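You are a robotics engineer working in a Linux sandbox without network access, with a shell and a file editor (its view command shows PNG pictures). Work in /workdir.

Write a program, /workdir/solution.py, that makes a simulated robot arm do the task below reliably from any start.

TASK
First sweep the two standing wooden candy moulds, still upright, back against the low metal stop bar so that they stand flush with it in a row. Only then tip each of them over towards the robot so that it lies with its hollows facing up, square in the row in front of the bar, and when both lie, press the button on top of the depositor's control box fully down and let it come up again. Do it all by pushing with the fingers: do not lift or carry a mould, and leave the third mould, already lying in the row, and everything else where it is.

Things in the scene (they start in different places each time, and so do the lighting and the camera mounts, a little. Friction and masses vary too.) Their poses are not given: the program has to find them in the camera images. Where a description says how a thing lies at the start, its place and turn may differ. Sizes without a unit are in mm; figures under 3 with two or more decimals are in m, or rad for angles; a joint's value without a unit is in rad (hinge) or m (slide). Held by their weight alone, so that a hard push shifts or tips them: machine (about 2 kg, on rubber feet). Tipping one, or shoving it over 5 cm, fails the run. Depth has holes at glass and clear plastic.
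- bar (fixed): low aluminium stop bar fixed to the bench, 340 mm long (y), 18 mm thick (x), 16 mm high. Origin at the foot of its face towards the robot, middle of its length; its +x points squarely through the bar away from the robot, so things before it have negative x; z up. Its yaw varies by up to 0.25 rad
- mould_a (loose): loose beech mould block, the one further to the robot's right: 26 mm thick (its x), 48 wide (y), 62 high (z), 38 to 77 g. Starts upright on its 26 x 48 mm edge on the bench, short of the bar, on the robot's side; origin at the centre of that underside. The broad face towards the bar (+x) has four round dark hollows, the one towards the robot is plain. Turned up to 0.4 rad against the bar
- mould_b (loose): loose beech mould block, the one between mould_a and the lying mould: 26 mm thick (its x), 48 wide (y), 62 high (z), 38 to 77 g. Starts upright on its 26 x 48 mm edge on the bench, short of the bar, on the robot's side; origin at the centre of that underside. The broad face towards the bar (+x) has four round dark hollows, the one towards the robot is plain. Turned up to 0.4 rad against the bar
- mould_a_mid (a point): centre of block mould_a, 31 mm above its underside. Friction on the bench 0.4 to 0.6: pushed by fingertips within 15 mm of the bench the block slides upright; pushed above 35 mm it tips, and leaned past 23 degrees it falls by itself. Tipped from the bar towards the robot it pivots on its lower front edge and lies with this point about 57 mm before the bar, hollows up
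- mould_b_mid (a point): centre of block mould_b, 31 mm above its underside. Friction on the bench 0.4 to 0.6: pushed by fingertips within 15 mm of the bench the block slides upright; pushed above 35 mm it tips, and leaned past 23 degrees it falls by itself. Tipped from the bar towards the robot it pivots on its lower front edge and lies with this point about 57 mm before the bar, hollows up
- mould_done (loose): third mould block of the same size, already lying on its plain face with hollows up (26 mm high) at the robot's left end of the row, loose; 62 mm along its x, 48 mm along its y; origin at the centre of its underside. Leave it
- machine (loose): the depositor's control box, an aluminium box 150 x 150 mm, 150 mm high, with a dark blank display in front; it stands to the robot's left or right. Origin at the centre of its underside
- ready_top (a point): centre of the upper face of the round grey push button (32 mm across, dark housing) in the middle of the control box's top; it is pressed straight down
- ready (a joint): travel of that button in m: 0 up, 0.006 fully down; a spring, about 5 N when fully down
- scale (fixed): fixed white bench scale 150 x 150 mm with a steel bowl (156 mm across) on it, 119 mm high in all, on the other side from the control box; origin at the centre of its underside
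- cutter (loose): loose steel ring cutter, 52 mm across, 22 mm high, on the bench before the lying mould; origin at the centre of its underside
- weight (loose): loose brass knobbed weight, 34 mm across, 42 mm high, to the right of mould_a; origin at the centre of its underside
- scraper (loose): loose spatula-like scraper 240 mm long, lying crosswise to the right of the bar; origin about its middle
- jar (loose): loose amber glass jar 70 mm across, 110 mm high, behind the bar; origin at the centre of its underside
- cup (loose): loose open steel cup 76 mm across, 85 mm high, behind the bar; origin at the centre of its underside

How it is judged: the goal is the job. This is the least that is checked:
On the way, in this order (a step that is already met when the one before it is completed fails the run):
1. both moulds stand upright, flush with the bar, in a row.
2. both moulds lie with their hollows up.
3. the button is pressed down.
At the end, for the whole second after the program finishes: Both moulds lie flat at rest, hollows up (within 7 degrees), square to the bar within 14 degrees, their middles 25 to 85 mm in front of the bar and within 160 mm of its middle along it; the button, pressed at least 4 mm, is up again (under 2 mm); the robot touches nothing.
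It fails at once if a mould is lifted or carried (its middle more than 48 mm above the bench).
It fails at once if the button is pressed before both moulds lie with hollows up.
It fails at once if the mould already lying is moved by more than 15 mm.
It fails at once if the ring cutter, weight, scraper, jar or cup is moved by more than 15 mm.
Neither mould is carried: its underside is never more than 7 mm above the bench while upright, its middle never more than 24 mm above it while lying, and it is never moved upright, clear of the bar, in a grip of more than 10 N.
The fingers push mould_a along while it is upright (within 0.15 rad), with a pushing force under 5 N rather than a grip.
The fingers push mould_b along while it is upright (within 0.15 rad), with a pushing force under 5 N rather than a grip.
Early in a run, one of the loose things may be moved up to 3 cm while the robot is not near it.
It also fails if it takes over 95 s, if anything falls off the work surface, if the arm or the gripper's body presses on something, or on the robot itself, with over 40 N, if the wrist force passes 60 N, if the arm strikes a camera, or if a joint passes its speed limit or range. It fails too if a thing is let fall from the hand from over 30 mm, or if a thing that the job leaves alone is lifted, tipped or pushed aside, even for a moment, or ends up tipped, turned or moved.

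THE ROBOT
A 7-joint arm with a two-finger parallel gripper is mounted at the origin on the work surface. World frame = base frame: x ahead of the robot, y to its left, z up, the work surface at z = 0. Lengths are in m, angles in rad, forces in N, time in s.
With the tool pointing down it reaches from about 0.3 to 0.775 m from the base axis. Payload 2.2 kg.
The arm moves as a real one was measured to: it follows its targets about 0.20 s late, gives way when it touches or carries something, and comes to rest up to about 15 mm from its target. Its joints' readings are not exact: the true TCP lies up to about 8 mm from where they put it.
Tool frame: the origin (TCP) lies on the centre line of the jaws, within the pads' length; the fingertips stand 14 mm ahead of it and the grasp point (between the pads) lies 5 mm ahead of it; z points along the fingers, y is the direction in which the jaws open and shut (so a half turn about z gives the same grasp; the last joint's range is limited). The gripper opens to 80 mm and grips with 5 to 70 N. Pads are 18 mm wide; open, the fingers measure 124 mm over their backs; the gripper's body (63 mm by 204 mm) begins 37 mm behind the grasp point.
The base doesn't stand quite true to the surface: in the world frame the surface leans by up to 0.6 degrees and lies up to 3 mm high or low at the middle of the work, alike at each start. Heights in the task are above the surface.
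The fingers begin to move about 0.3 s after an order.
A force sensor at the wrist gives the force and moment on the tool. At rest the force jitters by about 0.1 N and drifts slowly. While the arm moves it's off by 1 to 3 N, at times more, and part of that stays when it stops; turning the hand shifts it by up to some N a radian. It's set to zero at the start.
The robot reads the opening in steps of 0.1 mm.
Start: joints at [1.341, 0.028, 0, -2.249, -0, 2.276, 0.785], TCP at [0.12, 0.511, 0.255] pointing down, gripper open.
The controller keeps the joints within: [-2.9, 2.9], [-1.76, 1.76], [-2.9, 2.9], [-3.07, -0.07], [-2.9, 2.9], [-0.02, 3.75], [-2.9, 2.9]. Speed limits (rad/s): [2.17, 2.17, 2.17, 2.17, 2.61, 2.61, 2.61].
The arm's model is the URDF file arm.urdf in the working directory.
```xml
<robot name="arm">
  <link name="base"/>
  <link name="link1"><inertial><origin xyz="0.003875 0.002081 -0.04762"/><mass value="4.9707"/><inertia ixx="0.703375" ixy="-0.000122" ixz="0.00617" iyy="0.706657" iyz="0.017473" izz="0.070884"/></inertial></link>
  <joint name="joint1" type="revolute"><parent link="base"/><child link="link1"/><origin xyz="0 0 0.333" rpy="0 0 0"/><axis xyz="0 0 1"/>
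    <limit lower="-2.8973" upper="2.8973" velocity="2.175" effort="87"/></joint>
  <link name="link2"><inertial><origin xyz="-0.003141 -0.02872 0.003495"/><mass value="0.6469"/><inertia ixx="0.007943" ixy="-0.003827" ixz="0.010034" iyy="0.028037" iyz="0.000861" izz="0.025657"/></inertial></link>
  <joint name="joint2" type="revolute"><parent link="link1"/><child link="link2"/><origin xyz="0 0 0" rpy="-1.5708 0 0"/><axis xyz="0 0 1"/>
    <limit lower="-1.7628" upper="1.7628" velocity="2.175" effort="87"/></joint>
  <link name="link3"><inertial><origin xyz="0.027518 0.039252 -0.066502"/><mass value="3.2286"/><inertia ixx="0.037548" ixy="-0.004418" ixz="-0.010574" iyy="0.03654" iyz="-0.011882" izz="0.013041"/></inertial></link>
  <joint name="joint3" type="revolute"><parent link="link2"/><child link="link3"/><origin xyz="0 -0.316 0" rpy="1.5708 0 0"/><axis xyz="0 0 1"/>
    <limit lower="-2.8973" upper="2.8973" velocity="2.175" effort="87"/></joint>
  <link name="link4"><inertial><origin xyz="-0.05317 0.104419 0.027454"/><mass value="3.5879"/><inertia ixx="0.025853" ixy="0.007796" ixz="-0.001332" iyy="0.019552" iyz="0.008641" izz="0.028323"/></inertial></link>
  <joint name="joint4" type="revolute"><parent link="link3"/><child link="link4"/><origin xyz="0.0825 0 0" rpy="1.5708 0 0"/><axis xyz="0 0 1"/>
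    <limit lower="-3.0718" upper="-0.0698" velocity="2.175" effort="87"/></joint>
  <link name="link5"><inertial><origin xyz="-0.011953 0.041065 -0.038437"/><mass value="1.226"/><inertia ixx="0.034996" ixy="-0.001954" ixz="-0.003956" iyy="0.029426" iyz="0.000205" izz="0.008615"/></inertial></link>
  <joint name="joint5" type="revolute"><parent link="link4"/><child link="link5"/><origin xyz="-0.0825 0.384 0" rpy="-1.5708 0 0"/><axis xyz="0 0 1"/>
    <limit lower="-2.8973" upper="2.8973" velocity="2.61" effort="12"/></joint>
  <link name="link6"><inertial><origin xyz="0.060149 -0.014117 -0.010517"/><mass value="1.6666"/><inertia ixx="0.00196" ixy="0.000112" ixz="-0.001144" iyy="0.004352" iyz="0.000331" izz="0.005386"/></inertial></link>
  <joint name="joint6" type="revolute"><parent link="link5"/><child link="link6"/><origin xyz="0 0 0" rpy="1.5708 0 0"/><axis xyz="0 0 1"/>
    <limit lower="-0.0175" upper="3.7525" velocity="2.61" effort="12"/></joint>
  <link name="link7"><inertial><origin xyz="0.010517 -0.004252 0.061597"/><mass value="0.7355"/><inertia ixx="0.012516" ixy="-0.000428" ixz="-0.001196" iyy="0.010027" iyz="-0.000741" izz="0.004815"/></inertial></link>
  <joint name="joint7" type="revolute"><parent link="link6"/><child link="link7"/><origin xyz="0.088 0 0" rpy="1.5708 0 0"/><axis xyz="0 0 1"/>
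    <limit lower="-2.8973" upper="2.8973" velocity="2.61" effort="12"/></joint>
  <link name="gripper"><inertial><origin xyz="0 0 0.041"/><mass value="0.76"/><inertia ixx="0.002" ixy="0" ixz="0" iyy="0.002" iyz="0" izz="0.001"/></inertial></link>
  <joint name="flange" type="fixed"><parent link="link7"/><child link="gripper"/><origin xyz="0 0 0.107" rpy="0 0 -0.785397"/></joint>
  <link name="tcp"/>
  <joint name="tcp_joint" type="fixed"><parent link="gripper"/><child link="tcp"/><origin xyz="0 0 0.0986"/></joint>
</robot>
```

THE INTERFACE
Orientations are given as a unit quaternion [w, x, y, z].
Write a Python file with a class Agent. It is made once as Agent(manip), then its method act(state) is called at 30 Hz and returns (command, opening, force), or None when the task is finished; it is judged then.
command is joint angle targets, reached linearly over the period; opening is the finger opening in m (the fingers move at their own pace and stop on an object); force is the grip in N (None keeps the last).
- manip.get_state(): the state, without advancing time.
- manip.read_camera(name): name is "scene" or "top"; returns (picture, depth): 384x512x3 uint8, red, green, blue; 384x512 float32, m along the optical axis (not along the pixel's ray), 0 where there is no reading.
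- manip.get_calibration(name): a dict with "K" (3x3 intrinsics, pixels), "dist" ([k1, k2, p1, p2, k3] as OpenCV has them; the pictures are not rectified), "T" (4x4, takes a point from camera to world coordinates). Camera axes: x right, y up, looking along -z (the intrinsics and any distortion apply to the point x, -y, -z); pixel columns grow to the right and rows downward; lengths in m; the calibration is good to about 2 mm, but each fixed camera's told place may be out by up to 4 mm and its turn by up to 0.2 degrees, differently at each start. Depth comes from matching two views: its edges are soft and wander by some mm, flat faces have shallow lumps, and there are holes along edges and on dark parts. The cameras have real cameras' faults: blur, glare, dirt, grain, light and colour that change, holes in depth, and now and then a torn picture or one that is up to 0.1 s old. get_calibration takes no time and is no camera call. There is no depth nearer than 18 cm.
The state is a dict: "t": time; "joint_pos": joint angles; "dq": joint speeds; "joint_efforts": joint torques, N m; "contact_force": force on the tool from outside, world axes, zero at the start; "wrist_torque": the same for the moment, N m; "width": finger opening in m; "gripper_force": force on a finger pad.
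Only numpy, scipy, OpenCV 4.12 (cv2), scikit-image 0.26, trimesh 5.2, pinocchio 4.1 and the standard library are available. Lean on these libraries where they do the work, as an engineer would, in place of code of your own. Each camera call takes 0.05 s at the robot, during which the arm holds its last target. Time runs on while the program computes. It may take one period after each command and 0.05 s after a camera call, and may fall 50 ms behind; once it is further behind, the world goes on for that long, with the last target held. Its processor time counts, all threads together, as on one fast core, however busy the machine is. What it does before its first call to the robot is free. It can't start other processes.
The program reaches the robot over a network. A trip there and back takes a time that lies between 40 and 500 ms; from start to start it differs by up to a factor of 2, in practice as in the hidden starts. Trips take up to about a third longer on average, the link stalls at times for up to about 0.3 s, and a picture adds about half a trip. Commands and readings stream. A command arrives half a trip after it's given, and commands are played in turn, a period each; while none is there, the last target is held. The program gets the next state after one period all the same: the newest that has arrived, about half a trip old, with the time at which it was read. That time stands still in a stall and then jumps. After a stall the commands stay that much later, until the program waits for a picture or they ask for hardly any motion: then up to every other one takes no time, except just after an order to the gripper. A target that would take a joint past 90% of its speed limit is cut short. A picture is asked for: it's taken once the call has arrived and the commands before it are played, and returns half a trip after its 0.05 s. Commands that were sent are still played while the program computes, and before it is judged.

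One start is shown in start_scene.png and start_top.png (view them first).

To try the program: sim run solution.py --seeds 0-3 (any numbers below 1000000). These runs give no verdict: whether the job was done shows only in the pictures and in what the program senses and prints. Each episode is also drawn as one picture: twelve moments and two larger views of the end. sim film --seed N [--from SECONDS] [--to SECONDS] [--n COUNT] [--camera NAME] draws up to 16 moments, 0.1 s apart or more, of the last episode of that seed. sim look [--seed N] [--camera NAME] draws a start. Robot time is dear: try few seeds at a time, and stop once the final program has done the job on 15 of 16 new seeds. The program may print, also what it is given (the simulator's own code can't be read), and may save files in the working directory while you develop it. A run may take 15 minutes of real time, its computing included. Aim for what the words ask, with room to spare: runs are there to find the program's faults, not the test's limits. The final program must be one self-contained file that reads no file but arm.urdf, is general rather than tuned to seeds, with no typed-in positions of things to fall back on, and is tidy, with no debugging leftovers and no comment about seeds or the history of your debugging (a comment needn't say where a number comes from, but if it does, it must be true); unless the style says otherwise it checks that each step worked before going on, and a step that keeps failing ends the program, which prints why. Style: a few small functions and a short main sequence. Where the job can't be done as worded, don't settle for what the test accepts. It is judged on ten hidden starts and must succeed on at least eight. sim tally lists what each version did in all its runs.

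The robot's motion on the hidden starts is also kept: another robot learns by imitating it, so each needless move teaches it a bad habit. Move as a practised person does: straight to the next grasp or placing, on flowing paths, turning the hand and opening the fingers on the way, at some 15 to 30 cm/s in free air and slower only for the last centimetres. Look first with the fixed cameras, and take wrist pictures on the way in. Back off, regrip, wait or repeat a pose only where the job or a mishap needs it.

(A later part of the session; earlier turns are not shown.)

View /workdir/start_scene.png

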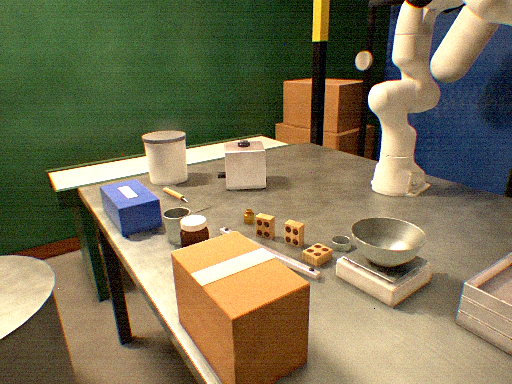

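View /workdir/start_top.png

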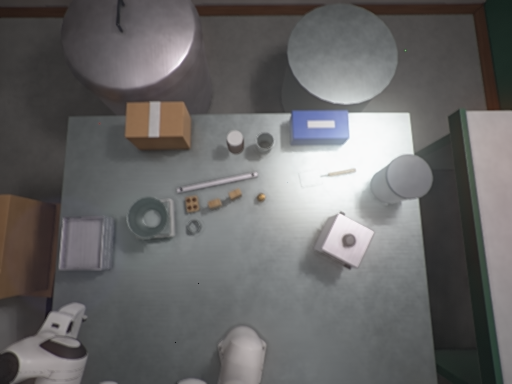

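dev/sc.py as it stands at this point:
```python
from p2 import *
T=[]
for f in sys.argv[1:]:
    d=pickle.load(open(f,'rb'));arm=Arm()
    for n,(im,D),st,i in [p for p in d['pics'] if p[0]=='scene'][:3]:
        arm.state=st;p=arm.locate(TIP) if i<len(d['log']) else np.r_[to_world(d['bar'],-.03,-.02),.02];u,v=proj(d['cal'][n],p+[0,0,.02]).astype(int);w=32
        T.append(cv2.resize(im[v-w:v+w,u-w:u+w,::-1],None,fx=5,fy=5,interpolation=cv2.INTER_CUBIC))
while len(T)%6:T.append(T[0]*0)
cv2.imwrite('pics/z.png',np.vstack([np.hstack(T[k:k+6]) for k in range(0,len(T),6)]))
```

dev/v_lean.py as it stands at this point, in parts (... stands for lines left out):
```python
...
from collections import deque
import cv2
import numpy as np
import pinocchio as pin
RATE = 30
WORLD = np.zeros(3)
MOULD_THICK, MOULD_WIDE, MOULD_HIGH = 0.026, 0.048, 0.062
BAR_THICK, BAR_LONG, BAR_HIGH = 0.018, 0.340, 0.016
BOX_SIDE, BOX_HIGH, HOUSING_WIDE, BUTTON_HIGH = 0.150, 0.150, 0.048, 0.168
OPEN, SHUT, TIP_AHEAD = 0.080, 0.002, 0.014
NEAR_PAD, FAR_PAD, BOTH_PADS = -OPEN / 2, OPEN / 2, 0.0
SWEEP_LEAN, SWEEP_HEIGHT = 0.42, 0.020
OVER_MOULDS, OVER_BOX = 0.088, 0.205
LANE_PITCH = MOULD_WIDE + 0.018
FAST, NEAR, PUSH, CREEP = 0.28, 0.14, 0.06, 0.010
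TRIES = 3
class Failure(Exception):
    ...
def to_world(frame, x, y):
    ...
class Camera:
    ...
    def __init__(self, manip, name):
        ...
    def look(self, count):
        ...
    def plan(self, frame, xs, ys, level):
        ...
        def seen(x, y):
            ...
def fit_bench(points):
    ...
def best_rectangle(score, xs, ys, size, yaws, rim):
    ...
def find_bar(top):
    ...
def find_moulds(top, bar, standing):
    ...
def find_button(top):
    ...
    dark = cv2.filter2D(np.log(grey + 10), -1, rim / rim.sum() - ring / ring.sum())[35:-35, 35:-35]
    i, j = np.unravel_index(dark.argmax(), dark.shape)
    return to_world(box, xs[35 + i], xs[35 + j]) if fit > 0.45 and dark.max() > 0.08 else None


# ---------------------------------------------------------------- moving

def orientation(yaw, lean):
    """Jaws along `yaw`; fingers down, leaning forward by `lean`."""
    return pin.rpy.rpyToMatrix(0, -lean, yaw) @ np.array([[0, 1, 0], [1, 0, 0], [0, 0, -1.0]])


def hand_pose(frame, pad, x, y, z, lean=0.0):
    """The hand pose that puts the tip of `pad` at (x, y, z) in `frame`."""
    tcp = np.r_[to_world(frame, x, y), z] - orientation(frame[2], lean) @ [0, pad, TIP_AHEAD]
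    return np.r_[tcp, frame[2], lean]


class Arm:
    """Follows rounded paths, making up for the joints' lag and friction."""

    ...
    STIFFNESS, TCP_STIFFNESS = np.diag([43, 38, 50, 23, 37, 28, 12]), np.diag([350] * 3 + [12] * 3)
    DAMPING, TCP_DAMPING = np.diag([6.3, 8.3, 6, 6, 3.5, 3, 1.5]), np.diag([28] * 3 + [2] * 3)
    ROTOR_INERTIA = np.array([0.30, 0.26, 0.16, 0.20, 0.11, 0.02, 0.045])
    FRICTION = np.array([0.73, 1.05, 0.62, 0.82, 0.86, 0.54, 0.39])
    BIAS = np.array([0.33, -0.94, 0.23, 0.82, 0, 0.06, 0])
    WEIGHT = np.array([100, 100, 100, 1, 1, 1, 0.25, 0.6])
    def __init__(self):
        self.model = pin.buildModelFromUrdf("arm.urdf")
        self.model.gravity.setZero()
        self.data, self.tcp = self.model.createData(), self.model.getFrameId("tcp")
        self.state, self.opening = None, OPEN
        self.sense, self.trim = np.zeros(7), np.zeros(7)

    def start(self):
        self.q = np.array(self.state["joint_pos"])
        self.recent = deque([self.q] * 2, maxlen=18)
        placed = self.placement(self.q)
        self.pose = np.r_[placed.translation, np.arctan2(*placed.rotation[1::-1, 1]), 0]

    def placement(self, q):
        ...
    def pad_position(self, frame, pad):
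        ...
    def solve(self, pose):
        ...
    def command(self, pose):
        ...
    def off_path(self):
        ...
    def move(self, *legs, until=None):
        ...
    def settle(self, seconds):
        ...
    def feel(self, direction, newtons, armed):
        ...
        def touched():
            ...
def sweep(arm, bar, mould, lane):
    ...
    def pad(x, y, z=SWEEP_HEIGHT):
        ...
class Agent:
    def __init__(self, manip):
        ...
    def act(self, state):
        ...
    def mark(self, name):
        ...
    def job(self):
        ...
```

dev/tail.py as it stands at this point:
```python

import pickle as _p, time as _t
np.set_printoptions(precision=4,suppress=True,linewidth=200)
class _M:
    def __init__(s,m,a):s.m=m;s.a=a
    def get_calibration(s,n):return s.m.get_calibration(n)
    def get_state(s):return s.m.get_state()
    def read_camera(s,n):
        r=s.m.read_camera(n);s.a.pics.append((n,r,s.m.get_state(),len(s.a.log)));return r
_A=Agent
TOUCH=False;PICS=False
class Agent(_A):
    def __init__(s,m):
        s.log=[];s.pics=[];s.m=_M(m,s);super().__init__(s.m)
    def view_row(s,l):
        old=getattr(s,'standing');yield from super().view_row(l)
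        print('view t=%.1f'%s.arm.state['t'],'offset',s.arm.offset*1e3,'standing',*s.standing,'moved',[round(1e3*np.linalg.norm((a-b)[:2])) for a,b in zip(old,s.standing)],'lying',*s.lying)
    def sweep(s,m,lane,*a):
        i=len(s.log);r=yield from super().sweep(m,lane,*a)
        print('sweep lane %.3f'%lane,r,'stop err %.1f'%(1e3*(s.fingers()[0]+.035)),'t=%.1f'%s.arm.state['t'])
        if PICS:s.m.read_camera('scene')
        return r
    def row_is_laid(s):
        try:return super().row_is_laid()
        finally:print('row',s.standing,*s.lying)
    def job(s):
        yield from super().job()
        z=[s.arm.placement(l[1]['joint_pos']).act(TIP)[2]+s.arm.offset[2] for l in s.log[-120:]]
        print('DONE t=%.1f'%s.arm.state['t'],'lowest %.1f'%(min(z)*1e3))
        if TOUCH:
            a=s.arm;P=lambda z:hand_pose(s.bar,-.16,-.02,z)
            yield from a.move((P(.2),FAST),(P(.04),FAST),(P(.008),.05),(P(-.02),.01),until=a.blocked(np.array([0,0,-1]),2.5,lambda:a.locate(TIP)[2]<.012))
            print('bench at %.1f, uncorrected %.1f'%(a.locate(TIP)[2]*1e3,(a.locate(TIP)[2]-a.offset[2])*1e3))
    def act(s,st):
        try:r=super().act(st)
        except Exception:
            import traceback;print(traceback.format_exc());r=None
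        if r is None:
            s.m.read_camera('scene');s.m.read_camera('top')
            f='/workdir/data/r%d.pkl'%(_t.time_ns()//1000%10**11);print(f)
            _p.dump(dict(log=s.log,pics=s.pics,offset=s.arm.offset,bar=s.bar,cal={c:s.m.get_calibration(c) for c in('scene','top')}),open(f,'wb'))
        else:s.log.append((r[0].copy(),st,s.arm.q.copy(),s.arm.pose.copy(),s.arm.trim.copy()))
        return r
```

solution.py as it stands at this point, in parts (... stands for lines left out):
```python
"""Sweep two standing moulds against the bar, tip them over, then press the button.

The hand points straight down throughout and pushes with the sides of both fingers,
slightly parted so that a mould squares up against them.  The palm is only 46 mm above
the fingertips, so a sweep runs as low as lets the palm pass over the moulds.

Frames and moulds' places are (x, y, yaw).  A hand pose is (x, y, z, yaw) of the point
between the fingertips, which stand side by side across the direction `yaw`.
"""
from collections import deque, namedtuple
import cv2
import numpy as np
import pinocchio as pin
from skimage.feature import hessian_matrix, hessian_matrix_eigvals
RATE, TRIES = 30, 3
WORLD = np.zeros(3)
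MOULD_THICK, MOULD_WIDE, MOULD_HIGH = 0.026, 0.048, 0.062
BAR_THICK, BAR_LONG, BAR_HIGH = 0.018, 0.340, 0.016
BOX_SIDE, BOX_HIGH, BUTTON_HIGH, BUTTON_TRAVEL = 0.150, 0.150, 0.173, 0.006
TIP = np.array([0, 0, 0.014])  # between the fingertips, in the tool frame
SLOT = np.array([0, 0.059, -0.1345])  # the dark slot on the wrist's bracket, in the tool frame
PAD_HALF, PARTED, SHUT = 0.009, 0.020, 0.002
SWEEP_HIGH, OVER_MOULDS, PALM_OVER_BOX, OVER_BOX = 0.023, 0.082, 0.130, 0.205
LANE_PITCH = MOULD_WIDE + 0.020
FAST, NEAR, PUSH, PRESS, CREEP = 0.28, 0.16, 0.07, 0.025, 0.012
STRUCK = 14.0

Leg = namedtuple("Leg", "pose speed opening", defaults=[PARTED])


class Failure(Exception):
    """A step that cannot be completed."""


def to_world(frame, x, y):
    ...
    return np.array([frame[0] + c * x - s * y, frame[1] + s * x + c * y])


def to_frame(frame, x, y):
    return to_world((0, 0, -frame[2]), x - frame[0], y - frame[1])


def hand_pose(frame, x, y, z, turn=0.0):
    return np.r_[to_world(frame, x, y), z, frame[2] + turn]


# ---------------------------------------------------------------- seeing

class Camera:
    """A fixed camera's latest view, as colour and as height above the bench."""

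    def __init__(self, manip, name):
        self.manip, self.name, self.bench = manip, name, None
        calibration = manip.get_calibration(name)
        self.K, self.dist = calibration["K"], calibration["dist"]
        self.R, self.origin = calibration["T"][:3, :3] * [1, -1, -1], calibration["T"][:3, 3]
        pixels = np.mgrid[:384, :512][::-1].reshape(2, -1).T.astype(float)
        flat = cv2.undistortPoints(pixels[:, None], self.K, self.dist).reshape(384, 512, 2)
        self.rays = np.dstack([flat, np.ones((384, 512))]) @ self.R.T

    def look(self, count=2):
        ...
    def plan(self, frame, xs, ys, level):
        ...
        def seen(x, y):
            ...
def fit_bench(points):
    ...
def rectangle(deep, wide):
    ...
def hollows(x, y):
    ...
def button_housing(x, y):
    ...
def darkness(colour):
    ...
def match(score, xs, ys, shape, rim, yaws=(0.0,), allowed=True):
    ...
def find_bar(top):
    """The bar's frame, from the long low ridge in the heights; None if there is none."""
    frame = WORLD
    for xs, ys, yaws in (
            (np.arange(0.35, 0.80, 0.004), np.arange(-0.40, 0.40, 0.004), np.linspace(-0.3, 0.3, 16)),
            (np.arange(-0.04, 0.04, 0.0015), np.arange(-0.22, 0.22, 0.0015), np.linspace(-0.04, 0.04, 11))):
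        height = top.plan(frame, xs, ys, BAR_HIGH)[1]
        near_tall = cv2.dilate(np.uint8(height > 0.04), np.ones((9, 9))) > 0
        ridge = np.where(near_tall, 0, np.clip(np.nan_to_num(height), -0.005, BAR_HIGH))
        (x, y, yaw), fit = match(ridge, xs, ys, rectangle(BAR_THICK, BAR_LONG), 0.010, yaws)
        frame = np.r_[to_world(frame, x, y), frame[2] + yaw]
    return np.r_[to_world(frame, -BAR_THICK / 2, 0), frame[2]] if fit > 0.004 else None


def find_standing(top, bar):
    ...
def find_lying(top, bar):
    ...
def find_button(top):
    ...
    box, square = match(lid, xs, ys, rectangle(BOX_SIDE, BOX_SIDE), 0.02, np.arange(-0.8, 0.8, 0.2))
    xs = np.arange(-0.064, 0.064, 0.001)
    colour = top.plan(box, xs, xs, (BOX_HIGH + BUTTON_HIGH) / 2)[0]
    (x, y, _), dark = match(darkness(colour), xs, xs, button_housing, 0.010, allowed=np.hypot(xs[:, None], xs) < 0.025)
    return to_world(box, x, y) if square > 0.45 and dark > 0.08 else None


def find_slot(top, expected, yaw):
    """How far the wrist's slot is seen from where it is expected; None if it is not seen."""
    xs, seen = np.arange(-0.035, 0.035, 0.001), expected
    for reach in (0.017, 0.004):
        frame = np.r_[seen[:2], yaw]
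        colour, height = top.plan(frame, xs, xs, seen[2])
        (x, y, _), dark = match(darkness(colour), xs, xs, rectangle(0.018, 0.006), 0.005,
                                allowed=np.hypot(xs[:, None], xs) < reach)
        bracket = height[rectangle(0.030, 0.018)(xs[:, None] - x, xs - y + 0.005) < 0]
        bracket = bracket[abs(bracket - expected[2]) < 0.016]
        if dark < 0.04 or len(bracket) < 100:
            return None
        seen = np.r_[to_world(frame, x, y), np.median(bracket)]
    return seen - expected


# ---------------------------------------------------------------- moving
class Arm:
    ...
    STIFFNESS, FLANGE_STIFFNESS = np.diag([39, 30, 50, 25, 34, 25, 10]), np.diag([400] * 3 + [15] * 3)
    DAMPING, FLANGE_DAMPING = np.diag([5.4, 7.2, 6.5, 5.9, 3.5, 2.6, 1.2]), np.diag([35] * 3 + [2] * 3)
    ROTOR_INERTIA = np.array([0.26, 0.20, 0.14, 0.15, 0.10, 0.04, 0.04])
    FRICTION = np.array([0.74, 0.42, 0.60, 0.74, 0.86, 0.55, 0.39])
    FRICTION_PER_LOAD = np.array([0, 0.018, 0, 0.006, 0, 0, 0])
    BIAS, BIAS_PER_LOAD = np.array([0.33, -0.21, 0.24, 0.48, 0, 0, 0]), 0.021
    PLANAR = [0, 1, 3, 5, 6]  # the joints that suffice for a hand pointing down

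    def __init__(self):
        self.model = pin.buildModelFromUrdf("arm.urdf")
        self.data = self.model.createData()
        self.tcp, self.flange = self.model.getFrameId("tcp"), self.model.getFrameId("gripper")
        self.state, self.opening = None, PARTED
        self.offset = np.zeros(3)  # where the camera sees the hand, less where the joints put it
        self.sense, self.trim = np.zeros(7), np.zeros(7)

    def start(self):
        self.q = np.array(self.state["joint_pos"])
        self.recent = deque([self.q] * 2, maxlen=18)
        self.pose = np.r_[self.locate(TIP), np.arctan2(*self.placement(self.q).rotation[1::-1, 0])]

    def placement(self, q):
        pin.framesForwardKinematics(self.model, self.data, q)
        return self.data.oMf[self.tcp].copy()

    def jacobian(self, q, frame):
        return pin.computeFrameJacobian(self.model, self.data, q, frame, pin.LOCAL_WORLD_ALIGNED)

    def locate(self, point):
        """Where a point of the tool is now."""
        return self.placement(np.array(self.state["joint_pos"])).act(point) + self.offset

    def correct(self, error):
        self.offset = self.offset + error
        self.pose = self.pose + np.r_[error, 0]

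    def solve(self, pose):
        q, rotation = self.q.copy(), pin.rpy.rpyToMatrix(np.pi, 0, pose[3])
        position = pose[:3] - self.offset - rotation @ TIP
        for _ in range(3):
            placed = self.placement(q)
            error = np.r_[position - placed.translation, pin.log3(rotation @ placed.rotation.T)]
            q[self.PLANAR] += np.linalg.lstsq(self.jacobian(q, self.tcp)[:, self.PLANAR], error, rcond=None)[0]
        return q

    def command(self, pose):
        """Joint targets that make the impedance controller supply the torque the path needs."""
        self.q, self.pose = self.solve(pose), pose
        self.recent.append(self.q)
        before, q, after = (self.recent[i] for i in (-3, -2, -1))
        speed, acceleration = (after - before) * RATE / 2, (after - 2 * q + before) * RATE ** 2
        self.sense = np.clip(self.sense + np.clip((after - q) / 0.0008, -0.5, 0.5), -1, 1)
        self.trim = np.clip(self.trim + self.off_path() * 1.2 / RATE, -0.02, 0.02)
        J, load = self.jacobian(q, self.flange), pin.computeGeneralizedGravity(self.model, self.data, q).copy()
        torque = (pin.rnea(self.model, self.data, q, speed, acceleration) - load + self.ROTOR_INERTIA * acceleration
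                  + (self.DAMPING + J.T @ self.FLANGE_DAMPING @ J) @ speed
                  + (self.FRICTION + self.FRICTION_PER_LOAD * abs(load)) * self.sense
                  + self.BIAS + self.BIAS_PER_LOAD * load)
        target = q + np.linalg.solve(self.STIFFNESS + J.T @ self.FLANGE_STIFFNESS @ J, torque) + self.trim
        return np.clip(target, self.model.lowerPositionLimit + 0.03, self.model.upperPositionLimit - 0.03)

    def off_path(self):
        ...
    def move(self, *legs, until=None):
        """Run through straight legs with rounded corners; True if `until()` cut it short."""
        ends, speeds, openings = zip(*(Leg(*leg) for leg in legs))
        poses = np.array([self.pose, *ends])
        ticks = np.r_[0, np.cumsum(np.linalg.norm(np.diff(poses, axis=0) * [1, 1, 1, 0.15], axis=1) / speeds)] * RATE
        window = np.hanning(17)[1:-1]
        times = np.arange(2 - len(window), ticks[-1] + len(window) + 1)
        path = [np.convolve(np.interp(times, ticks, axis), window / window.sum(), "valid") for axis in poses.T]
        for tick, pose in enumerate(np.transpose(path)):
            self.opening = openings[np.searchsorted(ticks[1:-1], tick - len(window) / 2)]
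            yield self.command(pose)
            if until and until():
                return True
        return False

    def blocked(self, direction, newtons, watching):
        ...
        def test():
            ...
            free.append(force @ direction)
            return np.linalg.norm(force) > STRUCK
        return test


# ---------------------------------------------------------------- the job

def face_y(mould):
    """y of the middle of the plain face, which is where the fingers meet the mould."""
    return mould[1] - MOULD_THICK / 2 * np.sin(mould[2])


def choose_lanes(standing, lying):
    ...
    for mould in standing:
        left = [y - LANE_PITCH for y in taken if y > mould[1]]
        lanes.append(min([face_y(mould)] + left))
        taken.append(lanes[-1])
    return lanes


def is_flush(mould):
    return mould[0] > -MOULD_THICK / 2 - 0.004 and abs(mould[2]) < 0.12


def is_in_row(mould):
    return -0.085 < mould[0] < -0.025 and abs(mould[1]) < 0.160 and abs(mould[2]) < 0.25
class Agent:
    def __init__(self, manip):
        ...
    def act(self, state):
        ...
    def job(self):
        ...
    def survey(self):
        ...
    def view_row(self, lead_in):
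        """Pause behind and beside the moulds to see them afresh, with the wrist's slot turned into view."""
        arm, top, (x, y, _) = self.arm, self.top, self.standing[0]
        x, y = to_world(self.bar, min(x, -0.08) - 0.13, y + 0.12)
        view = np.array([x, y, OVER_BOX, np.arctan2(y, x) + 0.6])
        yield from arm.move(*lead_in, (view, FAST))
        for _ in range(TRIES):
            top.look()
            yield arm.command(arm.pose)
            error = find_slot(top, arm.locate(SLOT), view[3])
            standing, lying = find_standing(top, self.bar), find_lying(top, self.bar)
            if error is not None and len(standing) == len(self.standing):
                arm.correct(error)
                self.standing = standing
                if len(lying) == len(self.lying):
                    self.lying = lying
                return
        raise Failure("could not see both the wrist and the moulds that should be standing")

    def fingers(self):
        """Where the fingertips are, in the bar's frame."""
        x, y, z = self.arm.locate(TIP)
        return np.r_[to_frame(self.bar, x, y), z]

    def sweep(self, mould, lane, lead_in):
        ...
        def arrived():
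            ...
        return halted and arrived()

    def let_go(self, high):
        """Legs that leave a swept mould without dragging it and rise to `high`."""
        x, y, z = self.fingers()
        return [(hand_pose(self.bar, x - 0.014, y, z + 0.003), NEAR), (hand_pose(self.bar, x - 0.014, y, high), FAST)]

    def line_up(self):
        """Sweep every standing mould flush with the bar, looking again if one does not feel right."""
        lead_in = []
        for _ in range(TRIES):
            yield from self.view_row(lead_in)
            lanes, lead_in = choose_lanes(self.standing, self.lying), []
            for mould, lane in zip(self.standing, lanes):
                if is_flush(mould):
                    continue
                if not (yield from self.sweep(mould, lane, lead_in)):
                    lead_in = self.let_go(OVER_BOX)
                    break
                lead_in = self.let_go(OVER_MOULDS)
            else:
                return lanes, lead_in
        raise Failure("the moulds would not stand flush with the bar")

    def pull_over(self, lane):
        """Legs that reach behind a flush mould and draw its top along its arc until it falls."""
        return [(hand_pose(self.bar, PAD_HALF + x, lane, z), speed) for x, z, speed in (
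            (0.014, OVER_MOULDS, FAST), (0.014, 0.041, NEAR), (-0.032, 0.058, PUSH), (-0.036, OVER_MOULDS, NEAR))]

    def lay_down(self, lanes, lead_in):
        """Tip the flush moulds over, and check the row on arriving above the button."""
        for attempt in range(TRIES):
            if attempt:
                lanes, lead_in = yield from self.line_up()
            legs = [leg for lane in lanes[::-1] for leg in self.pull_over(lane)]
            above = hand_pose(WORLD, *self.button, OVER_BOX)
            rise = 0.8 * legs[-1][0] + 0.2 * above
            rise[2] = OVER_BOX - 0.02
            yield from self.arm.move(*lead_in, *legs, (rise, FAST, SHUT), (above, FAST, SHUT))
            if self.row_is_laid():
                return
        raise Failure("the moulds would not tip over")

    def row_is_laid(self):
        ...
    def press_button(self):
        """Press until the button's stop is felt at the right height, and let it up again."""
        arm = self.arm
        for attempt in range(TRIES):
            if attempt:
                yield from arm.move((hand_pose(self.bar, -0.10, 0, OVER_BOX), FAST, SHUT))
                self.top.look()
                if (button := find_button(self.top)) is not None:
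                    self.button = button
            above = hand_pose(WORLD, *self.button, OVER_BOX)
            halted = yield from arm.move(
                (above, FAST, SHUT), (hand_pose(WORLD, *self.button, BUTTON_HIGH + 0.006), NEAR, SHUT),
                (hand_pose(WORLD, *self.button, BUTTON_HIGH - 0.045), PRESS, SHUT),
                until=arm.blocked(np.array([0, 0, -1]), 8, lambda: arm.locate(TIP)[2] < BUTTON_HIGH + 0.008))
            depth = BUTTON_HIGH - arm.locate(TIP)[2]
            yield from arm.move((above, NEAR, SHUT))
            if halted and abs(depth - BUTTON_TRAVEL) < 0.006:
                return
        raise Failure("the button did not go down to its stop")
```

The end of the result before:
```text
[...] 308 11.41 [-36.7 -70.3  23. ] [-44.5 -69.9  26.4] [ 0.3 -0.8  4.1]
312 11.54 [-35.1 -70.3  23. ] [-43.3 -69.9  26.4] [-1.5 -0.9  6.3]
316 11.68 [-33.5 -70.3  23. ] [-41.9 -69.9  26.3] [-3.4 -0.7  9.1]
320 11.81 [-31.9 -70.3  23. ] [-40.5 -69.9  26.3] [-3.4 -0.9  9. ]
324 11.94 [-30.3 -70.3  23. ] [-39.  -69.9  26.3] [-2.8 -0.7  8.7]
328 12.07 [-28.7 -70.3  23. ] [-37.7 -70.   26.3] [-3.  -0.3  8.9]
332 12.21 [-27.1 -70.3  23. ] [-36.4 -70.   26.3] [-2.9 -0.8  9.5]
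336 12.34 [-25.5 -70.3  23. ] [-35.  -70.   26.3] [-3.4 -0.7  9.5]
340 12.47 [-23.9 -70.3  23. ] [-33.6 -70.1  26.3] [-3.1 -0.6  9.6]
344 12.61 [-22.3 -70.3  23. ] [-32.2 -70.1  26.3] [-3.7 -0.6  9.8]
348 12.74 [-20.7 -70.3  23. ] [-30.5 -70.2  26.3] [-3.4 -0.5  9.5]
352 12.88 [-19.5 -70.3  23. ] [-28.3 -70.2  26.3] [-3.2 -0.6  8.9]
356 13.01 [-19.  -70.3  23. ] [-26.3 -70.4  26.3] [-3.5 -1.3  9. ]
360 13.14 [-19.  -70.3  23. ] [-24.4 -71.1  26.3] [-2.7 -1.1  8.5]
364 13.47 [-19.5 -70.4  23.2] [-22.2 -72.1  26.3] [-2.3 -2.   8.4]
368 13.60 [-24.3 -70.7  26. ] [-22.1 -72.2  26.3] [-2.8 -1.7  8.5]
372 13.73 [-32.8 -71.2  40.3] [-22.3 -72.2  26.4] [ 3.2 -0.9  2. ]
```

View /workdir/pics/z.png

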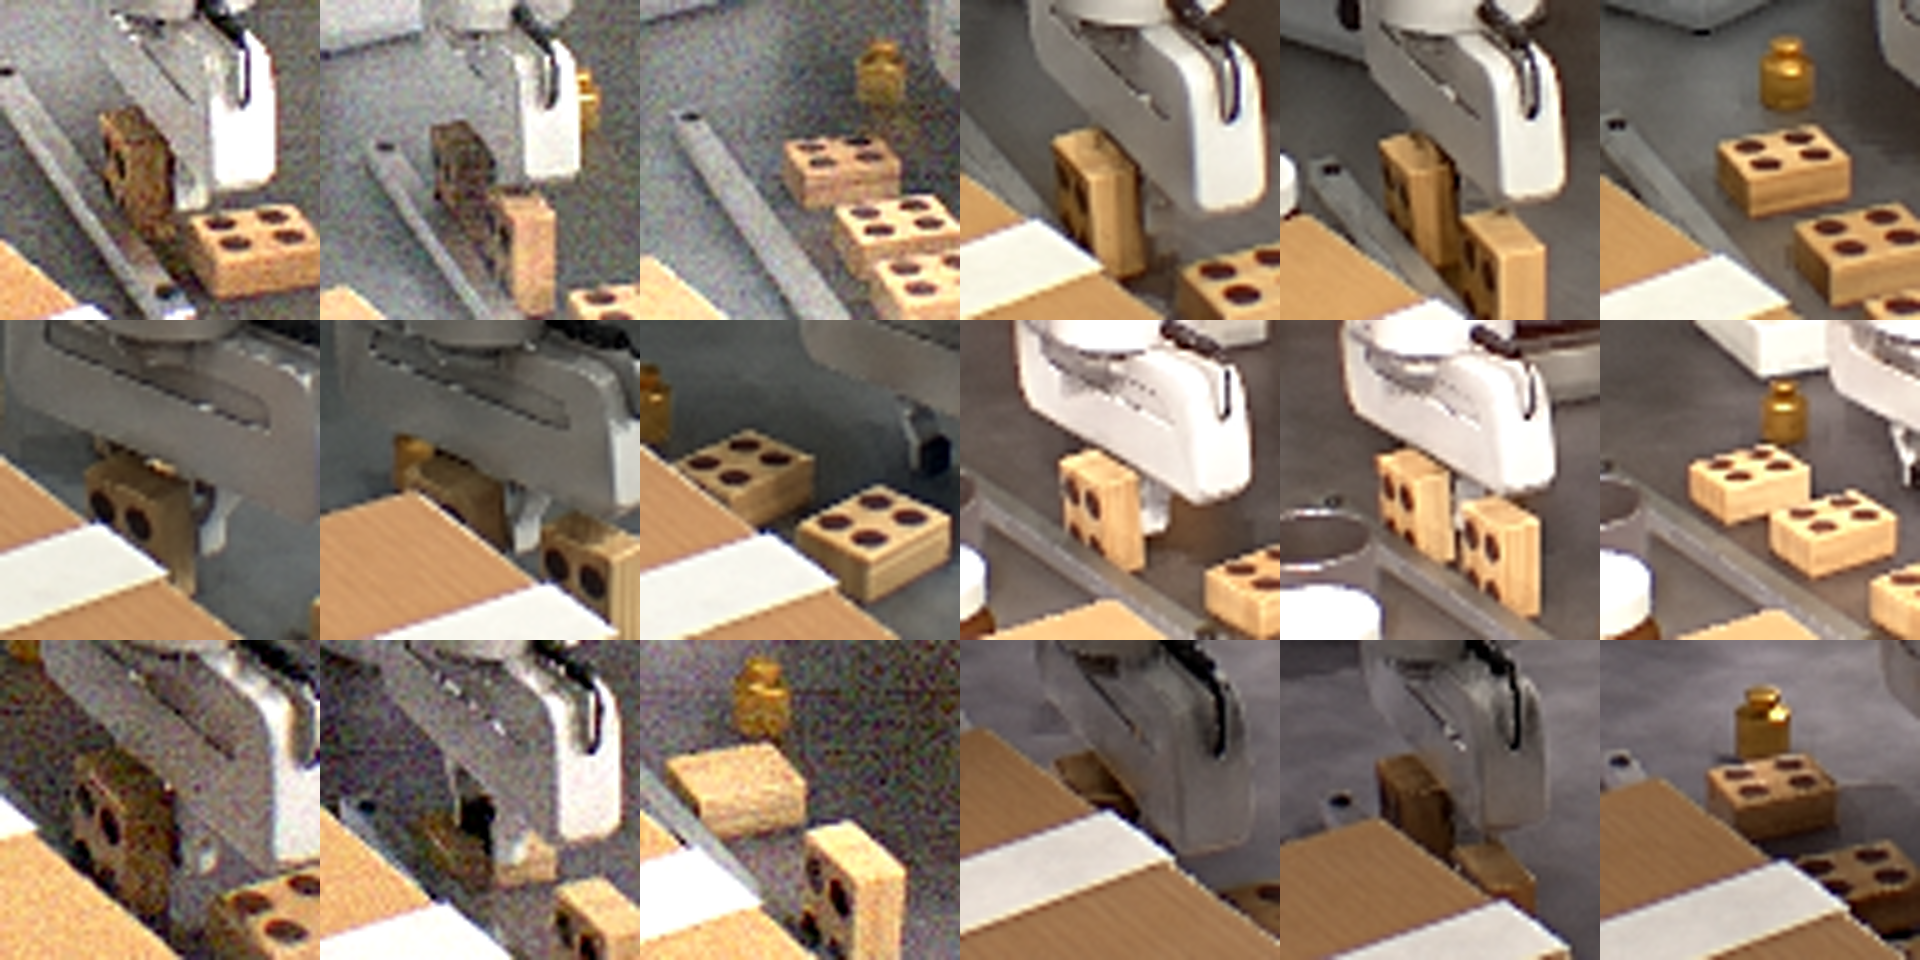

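```bash
cd /workdir; cp solution.py dev/v_two.py; python - <<'E'
s=open('solution.py').read()
def rep(a,b):
    global s
    assert a in s,a
    s=s.replace(a,b)
def between(a,b,new):
    global s
    i=s.index(a);j=s.index(b,i);s=s[:i]+new+s[j:]
between("The hand points straight",'"""\nfrom','''The palm is only 46 mm above the fingertips, less than a mould is high.  So the hand works
lengthwise, leaning forward with its jaws open around a mould: the near pad sweeps it low
down while it stands under the raised palm, and later the far pad draws its top over.

Frames and moulds' places are (x, y, yaw).  A hand pose is (x, y, z, yaw, lean) of the TCP.
''')
between("TIP = np","STRUCK",'''OPEN, SHUT = 0.080, 0.002
# Points of the tool: the pads' tips with the jaws open and shut, and a dark slot on the wrist.
NEAR_PAD, FAR_PAD, SHUT_PADS = (np.array([0, y, 0.014]) for y in (-OPEN / 2, OPEN / 2, 0))
SLOT = np.array([0, 0.058, -0.1345])
VIEW_LEAN, SWEEP_LEAN, TIP_LEAN = 0.20, 0.50, 0.30
SWEEP_HIGH, OVER_MOULDS, OVER_BOX = 0.018, 0.082, 0.205
LANE_PITCH = MOULD_WIDE + 0.018
FAST, NEAR, PUSH, PRESS, CREEP = 0.28, 0.16, 0.07, 0.025, 0.012
''')
rep("defaults=[PARTED]","defaults=[OPEN]")
rep("self.opening = None, PARTED","self.opening = None, OPEN")
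between("def hand_pose","\n\n# ----",'''def orientation(yaw, lean):
    """Jaws along `yaw`; fingers down, leaning forward by `lean`."""
    return pin.rpy.rpyToMatrix(0, -lean, yaw) @ np.array([[0, 1, 0], [1, 0, 0], [0, 0, -1.0]])


def hand_pose(frame, pad, x, y, z, lean=0.0):
    """The hand pose that puts `pad` at (x, y, z) in `frame`."""
    return np.r_[np.r_[to_world(frame, x, y), z] - orientation(frame[2], lean) @ pad, frame[2], lean]
''')
between("def find_slot","\n\n# ----",'''def find_slot(top, expected, yaw):
    """How far the wrist's slot is seen from where it is expected; None if it is not seen."""
    frame, xs = np.r_[expected[:2], yaw], np.arange(-0.035, 0.035, 0.001)
    colour, height = top.plan(frame, xs, xs, expected[2])
    (x, y, _), dark = match(darkness(colour), xs, xs, rectangle(0.006, 0.018), 0.005,
                            allowed=np.hypot(xs[:, None], xs) < 0.017)
    rise = height[rectangle(0.018, 0.030)(xs[:, None] - x - 0.005, xs - y) < 0] - expected[2]
    rise = rise[abs(rise) < 0.016]
    rise = np.median(rise) if len(rise) > 100 else 0.0
    beyond_noise = rise - np.clip(rise, -0.004, 0.004)
    return np.r_[to_world((0, 0, yaw), x, y), beyond_noise] if dark > 0.04 else None
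''')
between("    PLANAR","\n    def __init__",'''    # Weights of the position, the orientation, and keeping joints 3 and 5 near zero.
    WEIGHT = np.array([100, 100, 100, 1, 1, 1, 0.25, 0.6])
''')
between("        self.pose = np.r_[self.locate(TIP)","\n    def placement",'''        placed = self.placement(self.q)
        self.pose = np.r_[placed.translation, np.arctan2(*placed.rotation[1::-1, 1]), 0]
''')
rep("np.r_[error, 0]","np.r_[error, 0, 0]")
between("    def solve","    def command",'''    def solve(self, pose):
        """Joint angles for `pose`; near the wrist's singularity the orientation yields a little."""
        q, rotation = self.q, orientation(*pose[3:])
        for _ in range(3):
            placed = self.placement(q)
            error = np.r_[pose[:3] - self.offset - placed.translation,
                          pin.log3(rotation @ placed.rotation.T), -q[[2, 4]]]
            J = np.vstack([self.jacobian(q, self.tcp), np.eye(7)[[2, 4]]])
            q = q + np.linalg.lstsq(self.WEIGHT[:, None] * J, self.WEIGHT * error, rcond=None)[0]
        return q

''')
rep("* [1, 1, 1, 0.15], axis=1) / speeds)] * RATE","* [1, 1, 1, 0.2, 0.2], axis=1) / speeds)] * RATE")
between("def face_y","def is_flush",'''def squared_y(mould):
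    """Where a turned mould ends up sideways once it has swung square against the pad."""
    return mould[1] - 0.015 * np.sin(mould[2])


def choose_lanes(standing, lying):
    """For each standing mould, the nearest y that leaves it room to fall beside the others."""
    taken, lanes = [place[1] for place in lying], []
    for mould in standing:
        lanes.append(min([squared_y(mould)] + [y - LANE_PITCH for y in taken if y > mould[1]]))
        taken.append(lanes[-1])
    return lanes


''')
between('        """Pause behind',"        yield from arm.move(*lead_in, (view",'''        """Pause behind and beside the moulds to see them afresh, together with the wrist."""
        arm, top, (x, y, _) = self.arm, self.top, self.standing[0]
        view = hand_pose(self.bar, NEAR_PAD, min(x, -0.08) - 0.09, y + 0.085, OVER_BOX, VIEW_LEAN)
''')
between("    def fingers","    def line_up",'''    def near_pad(self):
        """Where the near pad's tip is, in the bar's frame."""
        x, y, z = self.arm.locate(NEAR_PAD)
        return np.r_[to_frame(self.bar, x, y), z]

    def sweep_pose(self, x, y, z=SWEEP_HIGH):
        return hand_pose(self.bar, NEAR_PAD, x, y, z, SWEEP_LEAN)

    def sweep(self, mould, lane, lead_in):
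        """Push a standing mould up to the bar at y = `lane`; True if it was felt to arrive flush."""
        arm, (x, y, yaw), flush_x = self.arm, mould, -MOULD_THICK
        travel = max(-MOULD_THICK / 2 - x, 0.01)
        slope = np.clip((lane - squared_y(mould)) / travel, -0.35, 0.35)
        behind = MOULD_THICK / 2 + 0.018 + 0.010 * abs(yaw)
        start, end_y = (x - behind, y - slope * behind), y + slope * travel

        def arrived():
            return np.all(abs(self.near_pad() - (flush_x, end_y, SWEEP_HIGH)) < 0.007)

        halted = yield from arm.move(
            *lead_in, (self.sweep_pose(*start, OVER_MOULDS), FAST), (self.sweep_pose(*start), NEAR),
            (self.sweep_pose(flush_x - 0.005, end_y), PUSH), (self.sweep_pose(flush_x + 0.016, end_y), CREEP),
            until=arm.blocked(np.array([np.cos(self.bar[2]), np.sin(self.bar[2]), 0]), 1.5, arrived))
        return halted and arrived()

    def let_go(self, high):
        """Legs that leave a swept mould without dragging it and rise to `high`."""
        x, y, z = self.near_pad()
        return [(self.sweep_pose(x - 0.014, y, z + 0.003), NEAR), (self.sweep_pose(x - 0.020, y, high), FAST)]

''')
between("    def pull_over","    def lay_down",'''    def pull_over(self, lanes):
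        """Legs that draw each flush mould's top along its arc until it falls, from right to left."""
        return [(hand_pose(self.bar, FAR_PAD, x, lane, z, TIP_LEAN), speed) for lane in lanes[::-1]
                for x, z, speed in ((0.016, OVER_MOULDS, FAST), (0.016, 0.042, NEAR),
                                    (-0.032, 0.058, PUSH), (-0.038, OVER_MOULDS, NEAR))]

''')
rep("[leg for lane in lanes[::-1] for leg in self.pull_over(lane)]","self.pull_over(lanes)")
rep("hand_pose(WORLD, *self.button","hand_pose(WORLD, SHUT_PADS, *self.button")
rep("hand_pose(self.bar, -0.10","hand_pose(self.bar, SHUT_PADS, -0.10")
rep("locate(TIP)","locate(SHUT_PADS)")
open('solution.py','w').write(s)
t=open('dev/tail.py').read()
t=t.replace("s.fingers()[0]+.035","s.near_pad()[0]+.026").replace("act(TIP)","act(SHUT_PADS)").replace("locate(TIP)","locate(SHUT_PADS)").replace("hand_pose(s.bar,","hand_pose(s.bar,SHUT_PADS,")
t=t.replace("i=len(s.log);r=yield from super().sweep(m,lane,*a)","sh=SHIFT*np.sign(m[2] or 1);r=yield from super().sweep(m+[0,sh,0],lane+sh,*a)\n        if ONLY:print('  shift',sh,r);r=True")
t=t.replace("TOUCH=False","ONLY=False;SHIFT=0;TOUCH=False").replace("        yield from super().job()\n","""        if ONLY:
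            s.arm.start();s.survey();lanes,l=yield from s.line_up();yield from s.arm.move(*l,(s.sweep_pose(-.2,0,.12),FAST));s.top.look();print('after',*find_standing(s.top,s.bar));return
        yield from super().job()
""")
open('dev/tail.py','w').write(t)
E
sed -i 's/locate(TIP)/locate(NEAR_PAD)/' dev/trk.py dev/sc.py; mv data/r*.pkl data/old
(cat solution.py dev/tail.py; echo "ONLY=PICS=True;SHIFT=0") > dev/run.py; sim run dev/run.py --seeds 1,2,5 | grep -v drawn;  python dev/sc.py data/r*.pkl
```

View /workdir/pics/z.png

```text
seed 1: ran (15.3 s, 0.19 s of it while the program computed)
  peaks (forces smoothed over 0.04 s; joint_speed as a share of its limit): {'wrist_N': 5.01, 'joint_speed': 0.45}
  printed:
    view t=3.5 offset [-4.4553  6.1766  0.    ] standing [-0.092  0.01   0.05 ] [-0.11  -0.082 -0.1  ] moved [0, 2] lying [-0.056  0.124  0.   ]
      shift 0.0 True
    sweep lane 0.009 True stop err 1.2 t=6.9
      shift -0.0 True
    sweep lane -0.081 True stop err 0.8 t=11.1
    after [-0.008  0.008  0.15 ] [-0.008 -0.082  0.15 ]
    /workdir/data/r15209047474.pkl
seed 2: ran (15.07 s, 0.26 s of it while the program computed)
  peaks (forces smoothed over 0.04 s; joint_speed as a share of its limit): {'wrist_N': 6.01, 'joint_speed': 0.52}
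  printed:
    view t=3.2 offset [1.587  2.7352 0.    ] standing [-0.114  0.034 -0.3  ] [-0.088 -0.066 -0.4  ] moved [0, 2] lying [-0.054  0.12   0.06 ]
      shift -0.0 True
    sweep lane 0.038 True stop err 3.1 t=7.1
      shift -0.0 True
    sweep lane -0.060 True stop err 2.5 t=11.1
    after [-0.01   0.038 -0.1  ] [-0.01  -0.064  0.05 ]
    /workdir/data/r15208789489.pkl
seed 5: ran (15.82 s, 0.24 s of it while the program computed)
  peaks (forces smoothed over 0.04 s; joint_speed as a share of its limit): {'wrist_N': 6.59, 'joint_speed': 0.51}
  printed:
    view t=2.9 offset [-2.8747  1.3175  0.    ] standing [-0.13   0.064 -0.2  ] [-0.13  -0.076 -0.45 ] moved [2, 2] lying [-0.054  0.132  0.06 ]
      shift -0.0 True
    sweep lane 0.066 True stop err 4.9 t=7.3
      shift -0.0 True
    sweep lane -0.069 True stop err 4.3 t=12.0
    after [-0.008  0.062 -0.05 ] [-0.008 -0.072 -0.05 ]
    /workdir/data/r15209512164.pkl
3 run
```

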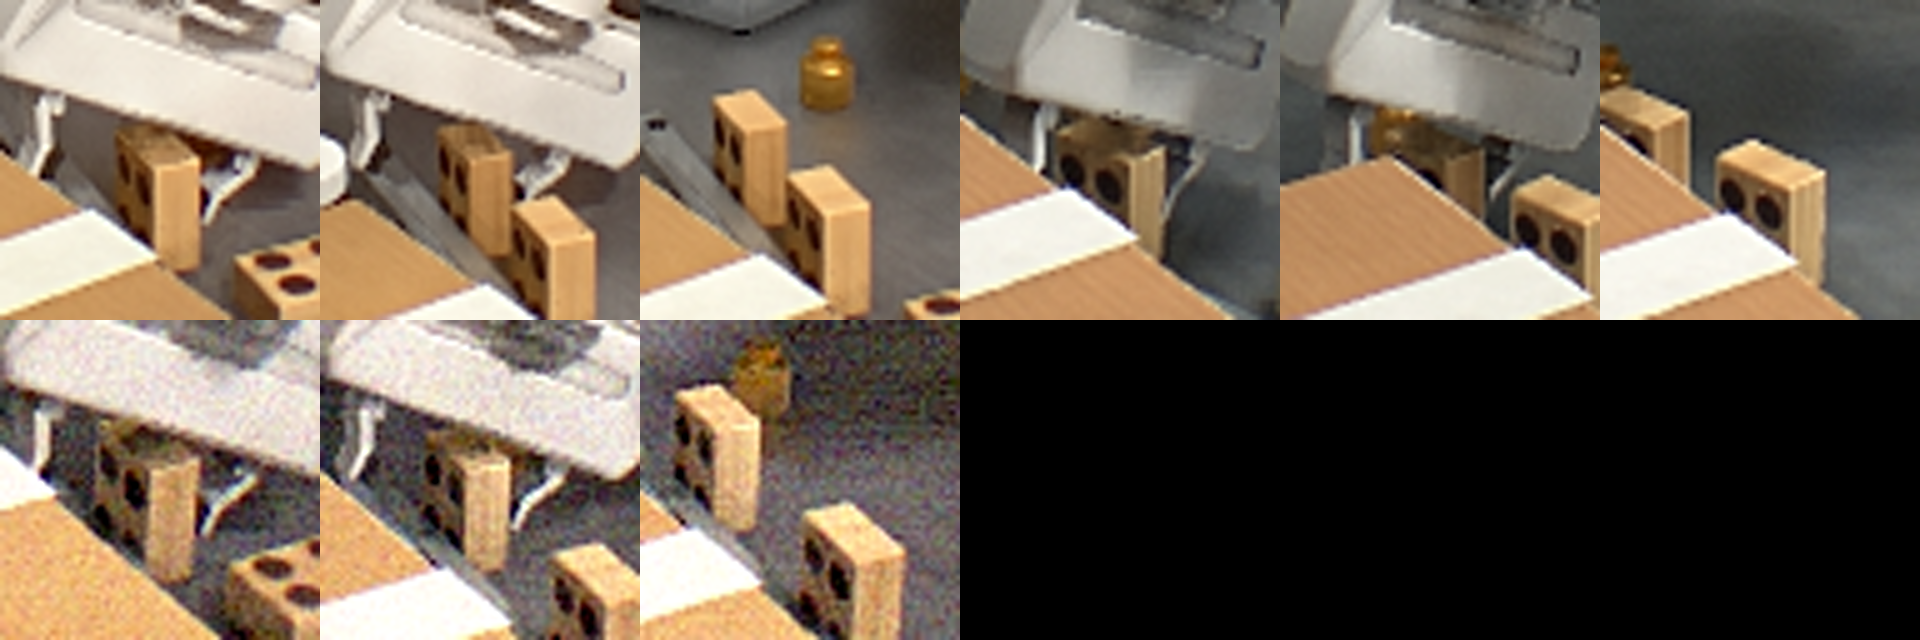

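```bash
cd /workdir; sed -i 's/top.plan(frame, xs, ys, BAR_HIGH)\[1\]/top.plan(frame, xs, ys, BAR_HIGH \/ 2)[1]/' solution.py; for sh in 0.004 -0.004; do (cat solution.py dev/tail.py; echo "ONLY=True;SHIFT=$sh") > dev/run.py; sim run dev/run.py --seeds 2,5 | grep -E "^seed.*ran|sweep|after|shift|Stop"; done
```

```text
seed 2: ran (14.44 s, 0.24 s of it while the program computed)
      shift -0.004 True
    sweep lane 0.041 True stop err 0.9 t=7.0
      shift -0.004 True
    sweep lane -0.060 True stop err 0.3 t=10.6
    after [-0.012  0.04  -0.1  ] [-0.012 -0.064 -0.05 ]
seed 5: ran (15.28 s, 0.25 s of it while the program computed)
      shift -0.004 True
    sweep lane 0.067 True stop err 3.0 t=7.1
      shift -0.004 True
    sweep lane -0.069 True stop err 2.3 t=11.6
    after [-0.01   0.064 -0.05 ] [-0.01  -0.072 -0.05 ]
seed 2: ran (14.44 s, 0.24 s of it while the program computed)
      shift 0.004 True
    sweep lane 0.041 True stop err 0.9 t=7.0
      shift 0.004 True
    sweep lane -0.060 True stop err 0.4 t=10.6
    after [-0.012  0.04  -0.1  ] [-0.012 -0.064 -0.05 ]
seed 5: ran (16.19 s, 0.19 s of it while the program computed)
      shift 0.004 False
    sweep lane 0.067 True stop err 15.5 t=8.1
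      shift 0.004 True
    sweep lane -0.069 True stop err -0.6 t=12.6
    after [-0.012 -0.084 -0.15 ]
```

```bash
cd /workdir; cat > dev/nudge.py <<'E'
def _job(s):
    a=s.arm;a.start();s.survey();lanes,l=yield from s.line_up();y=lanes[1]
    yield from a.move(*l,(s.sweep_pose(-.2,y,.12),FAST));s.top.look();m=find_standing(s.top,s.bar);print('after',*m)
    y=m[1][1];P=lambda y,z:s.sweep_pose(-.010,y,z)
    yield from a.move((P(y-.047,.10),FAST),(P(y-.047,.024),NEAR),(P(y-.022,.024),.02))
    for _ in range(15):yield a.command(a.pose)
    p=s.near_pad();s.top.look();yield a.command(a.pose);print('slot here',find_slot(s.top,a.locate(SLOT),s.bar[2]),'bar yaw',s.bar[2])
    yield from a.move((P(y-.04,.026),NEAR),(P(y-.04,.10),FAST),(s.sweep_pose(-.2,y,.12),FAST));s.top.look(3);m=find_standing(s.top,s.bar)
    print('nudged',m[1],'pad',p,'true pad is left by %.1f'%(1e3*(m[1][1]-.033-p[1])))
Agent.job=_job
E
cat solution.py dev/tail.py dev/nudge.py > dev/run.py; sim run dev/run.py --seeds 5-8 | grep -vE "drawn|pkl|printed"
```

```text
seed 5: ran (21.28 s, 0.3 s of it while the program computed)
  peaks (forces smoothed over 0.04 s; joint_speed as a share of its limit): {'wrist_N': 5.8, 'joint_speed': 0.51}
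    view t=2.9 offset [-2.8747  1.3175  0.    ] standing [-0.132  0.064 -0.2  ] [-0.132 -0.076 -0.45 ] moved [0, 0] lying [-0.056  0.134  0.06 ]
    sweep lane 0.067 True stop err 3.0 t=7.1
    sweep lane -0.069 True stop err 2.4 t=11.6
    after [-0.01   0.064 -0.05 ] [-0.01  -0.072  0.05 ]
    slot here [0. 0. 0.] bar yaw -0.10799999999999998
    nudged [-0.01  -0.056 -0.05 ] pad [-0.01   -0.094   0.0243] true pad is left by 5.0
seed 6: ran (19.84 s, 0.24 s of it while the program computed)
  peaks (forces smoothed over 0.04 s; joint_speed as a share of its limit): {'wrist_N': 3.65, 'joint_speed': 0.46}
    view t=3.8 offset [-5.9788  0.5034  0.    ] standing [-0.082  0.02   0.3  ] [-0.056 -0.062 -0.05 ] moved [0, 0] lying [-0.062  0.132  0.06 ]
    sweep lane 0.016 True stop err -0.4 t=6.9
    sweep lane -0.061 True stop err 0.8 t=9.7
    after [-0.01   0.018  0.   ] [-0.008 -0.062  0.   ]
    slot here [ 0.001  -0.0001  0.    ] bar yaw -0.08399999999999999
    nudged [-0.008 -0.048 -0.05 ] pad [-0.01   -0.085   0.0243] true pad is left by 4.0
seed 7: ran (20.62 s, 0.32 s of it while the program computed)
  peaks (forces smoothed over 0.04 s; joint_speed as a share of its limit): {'wrist_N': 5.3, 'joint_speed': 0.49}
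    view t=3.4 offset [-6.3427 -2.1842  0.    ] standing [-0.076  0.032 -0.3  ] [-0.116 -0.052  0.25 ] moved [2, 0] lying [-0.056  0.122  0.   ]
    sweep lane 0.036 True stop err 1.3 t=6.5
    sweep lane -0.056 True stop err 0.2 t=10.4
    after [-0.012  0.034 -0.1  ] [-0.014 -0.054 -0.1  ]
    slot here [0.0013 0.0019 0.    ] bar yaw -0.13199999999999998
    nudged [-0.014 -0.038 -0.05 ] pad [-0.0099 -0.0763  0.0242] true pad is left by 5.3
seed 8: ran (20.2 s, 0.31 s of it while the program computed)
  peaks (forces smoothed over 0.04 s; joint_speed as a share of its limit): {'wrist_N': 4.93, 'joint_speed': 0.52}
    view t=3.4 offset [-0.1316  0.9913  0.    ] standing [-0.13   0.036 -0.25 ] [-0.068 -0.08  -0.15 ] moved [0, 0] lying [-0.06  0.12  0.  ]
    sweep lane 0.040 True stop err -0.3 t=7.2
    sweep lane -0.078 True stop err 0.6 t=10.3
    after [-0.012  0.038  0.05 ] [-0.012 -0.078 -0.05 ]
    slot here [ 0.0014 -0.0028  0.0001] bar yaw 0.132
    nudged [-0.01  -0.064 -0.15 ] pad [-0.0104 -0.1009  0.0245] true pad is left by 3.9
4 run
```

```bash
cd /workdir; sed 's/y-\.0/y+.0/g; s/m\[1\]\[1\]-.033/m[1][1]+.033/' dev/nudge.py > dev/nudge2.py; cat solution.py dev/tail.py dev/nudge2.py > dev/run.py; sim run dev/run.py --seeds 5,8,4 | grep -E "ran|after|nudged|slot"
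```

```text
seed 5: ran (21.28 s, 0.3 s of it while the program computed)
    after [-0.01   0.064 -0.05 ] [-0.01  -0.072  0.05 ]
    slot here [-0.0001 -0.001   0.    ] bar yaw -0.10799999999999998
    nudged [-0.01  -0.078  0.05 ] pad [-0.0104 -0.0491  0.0245] true pad is left by 4.1
seed 8: ran (20.2 s, 0.31 s of it while the program computed)
    after [-0.012  0.038  0.05 ] [-0.012 -0.078 -0.05 ]
    slot here [ 0.0013 -0.0019  0.0006] bar yaw 0.132
    nudged [-0.012 -0.086 -0.05 ] pad [-0.0099 -0.0559  0.0243] true pad is left by 2.9
seed 4: ran (20.69 s, 0.19 s of it while the program computed)
    after [-0.014  0.038 -0.1  ] [-0.014 -0.076  0.25 ]
    slot here [-0.0004 -0.002   0.    ] bar yaw -0.204
    nudged [-0.014 -0.084  0.3  ] pad [-0.0104 -0.0532  0.0241] true pad is left by 2.2
```

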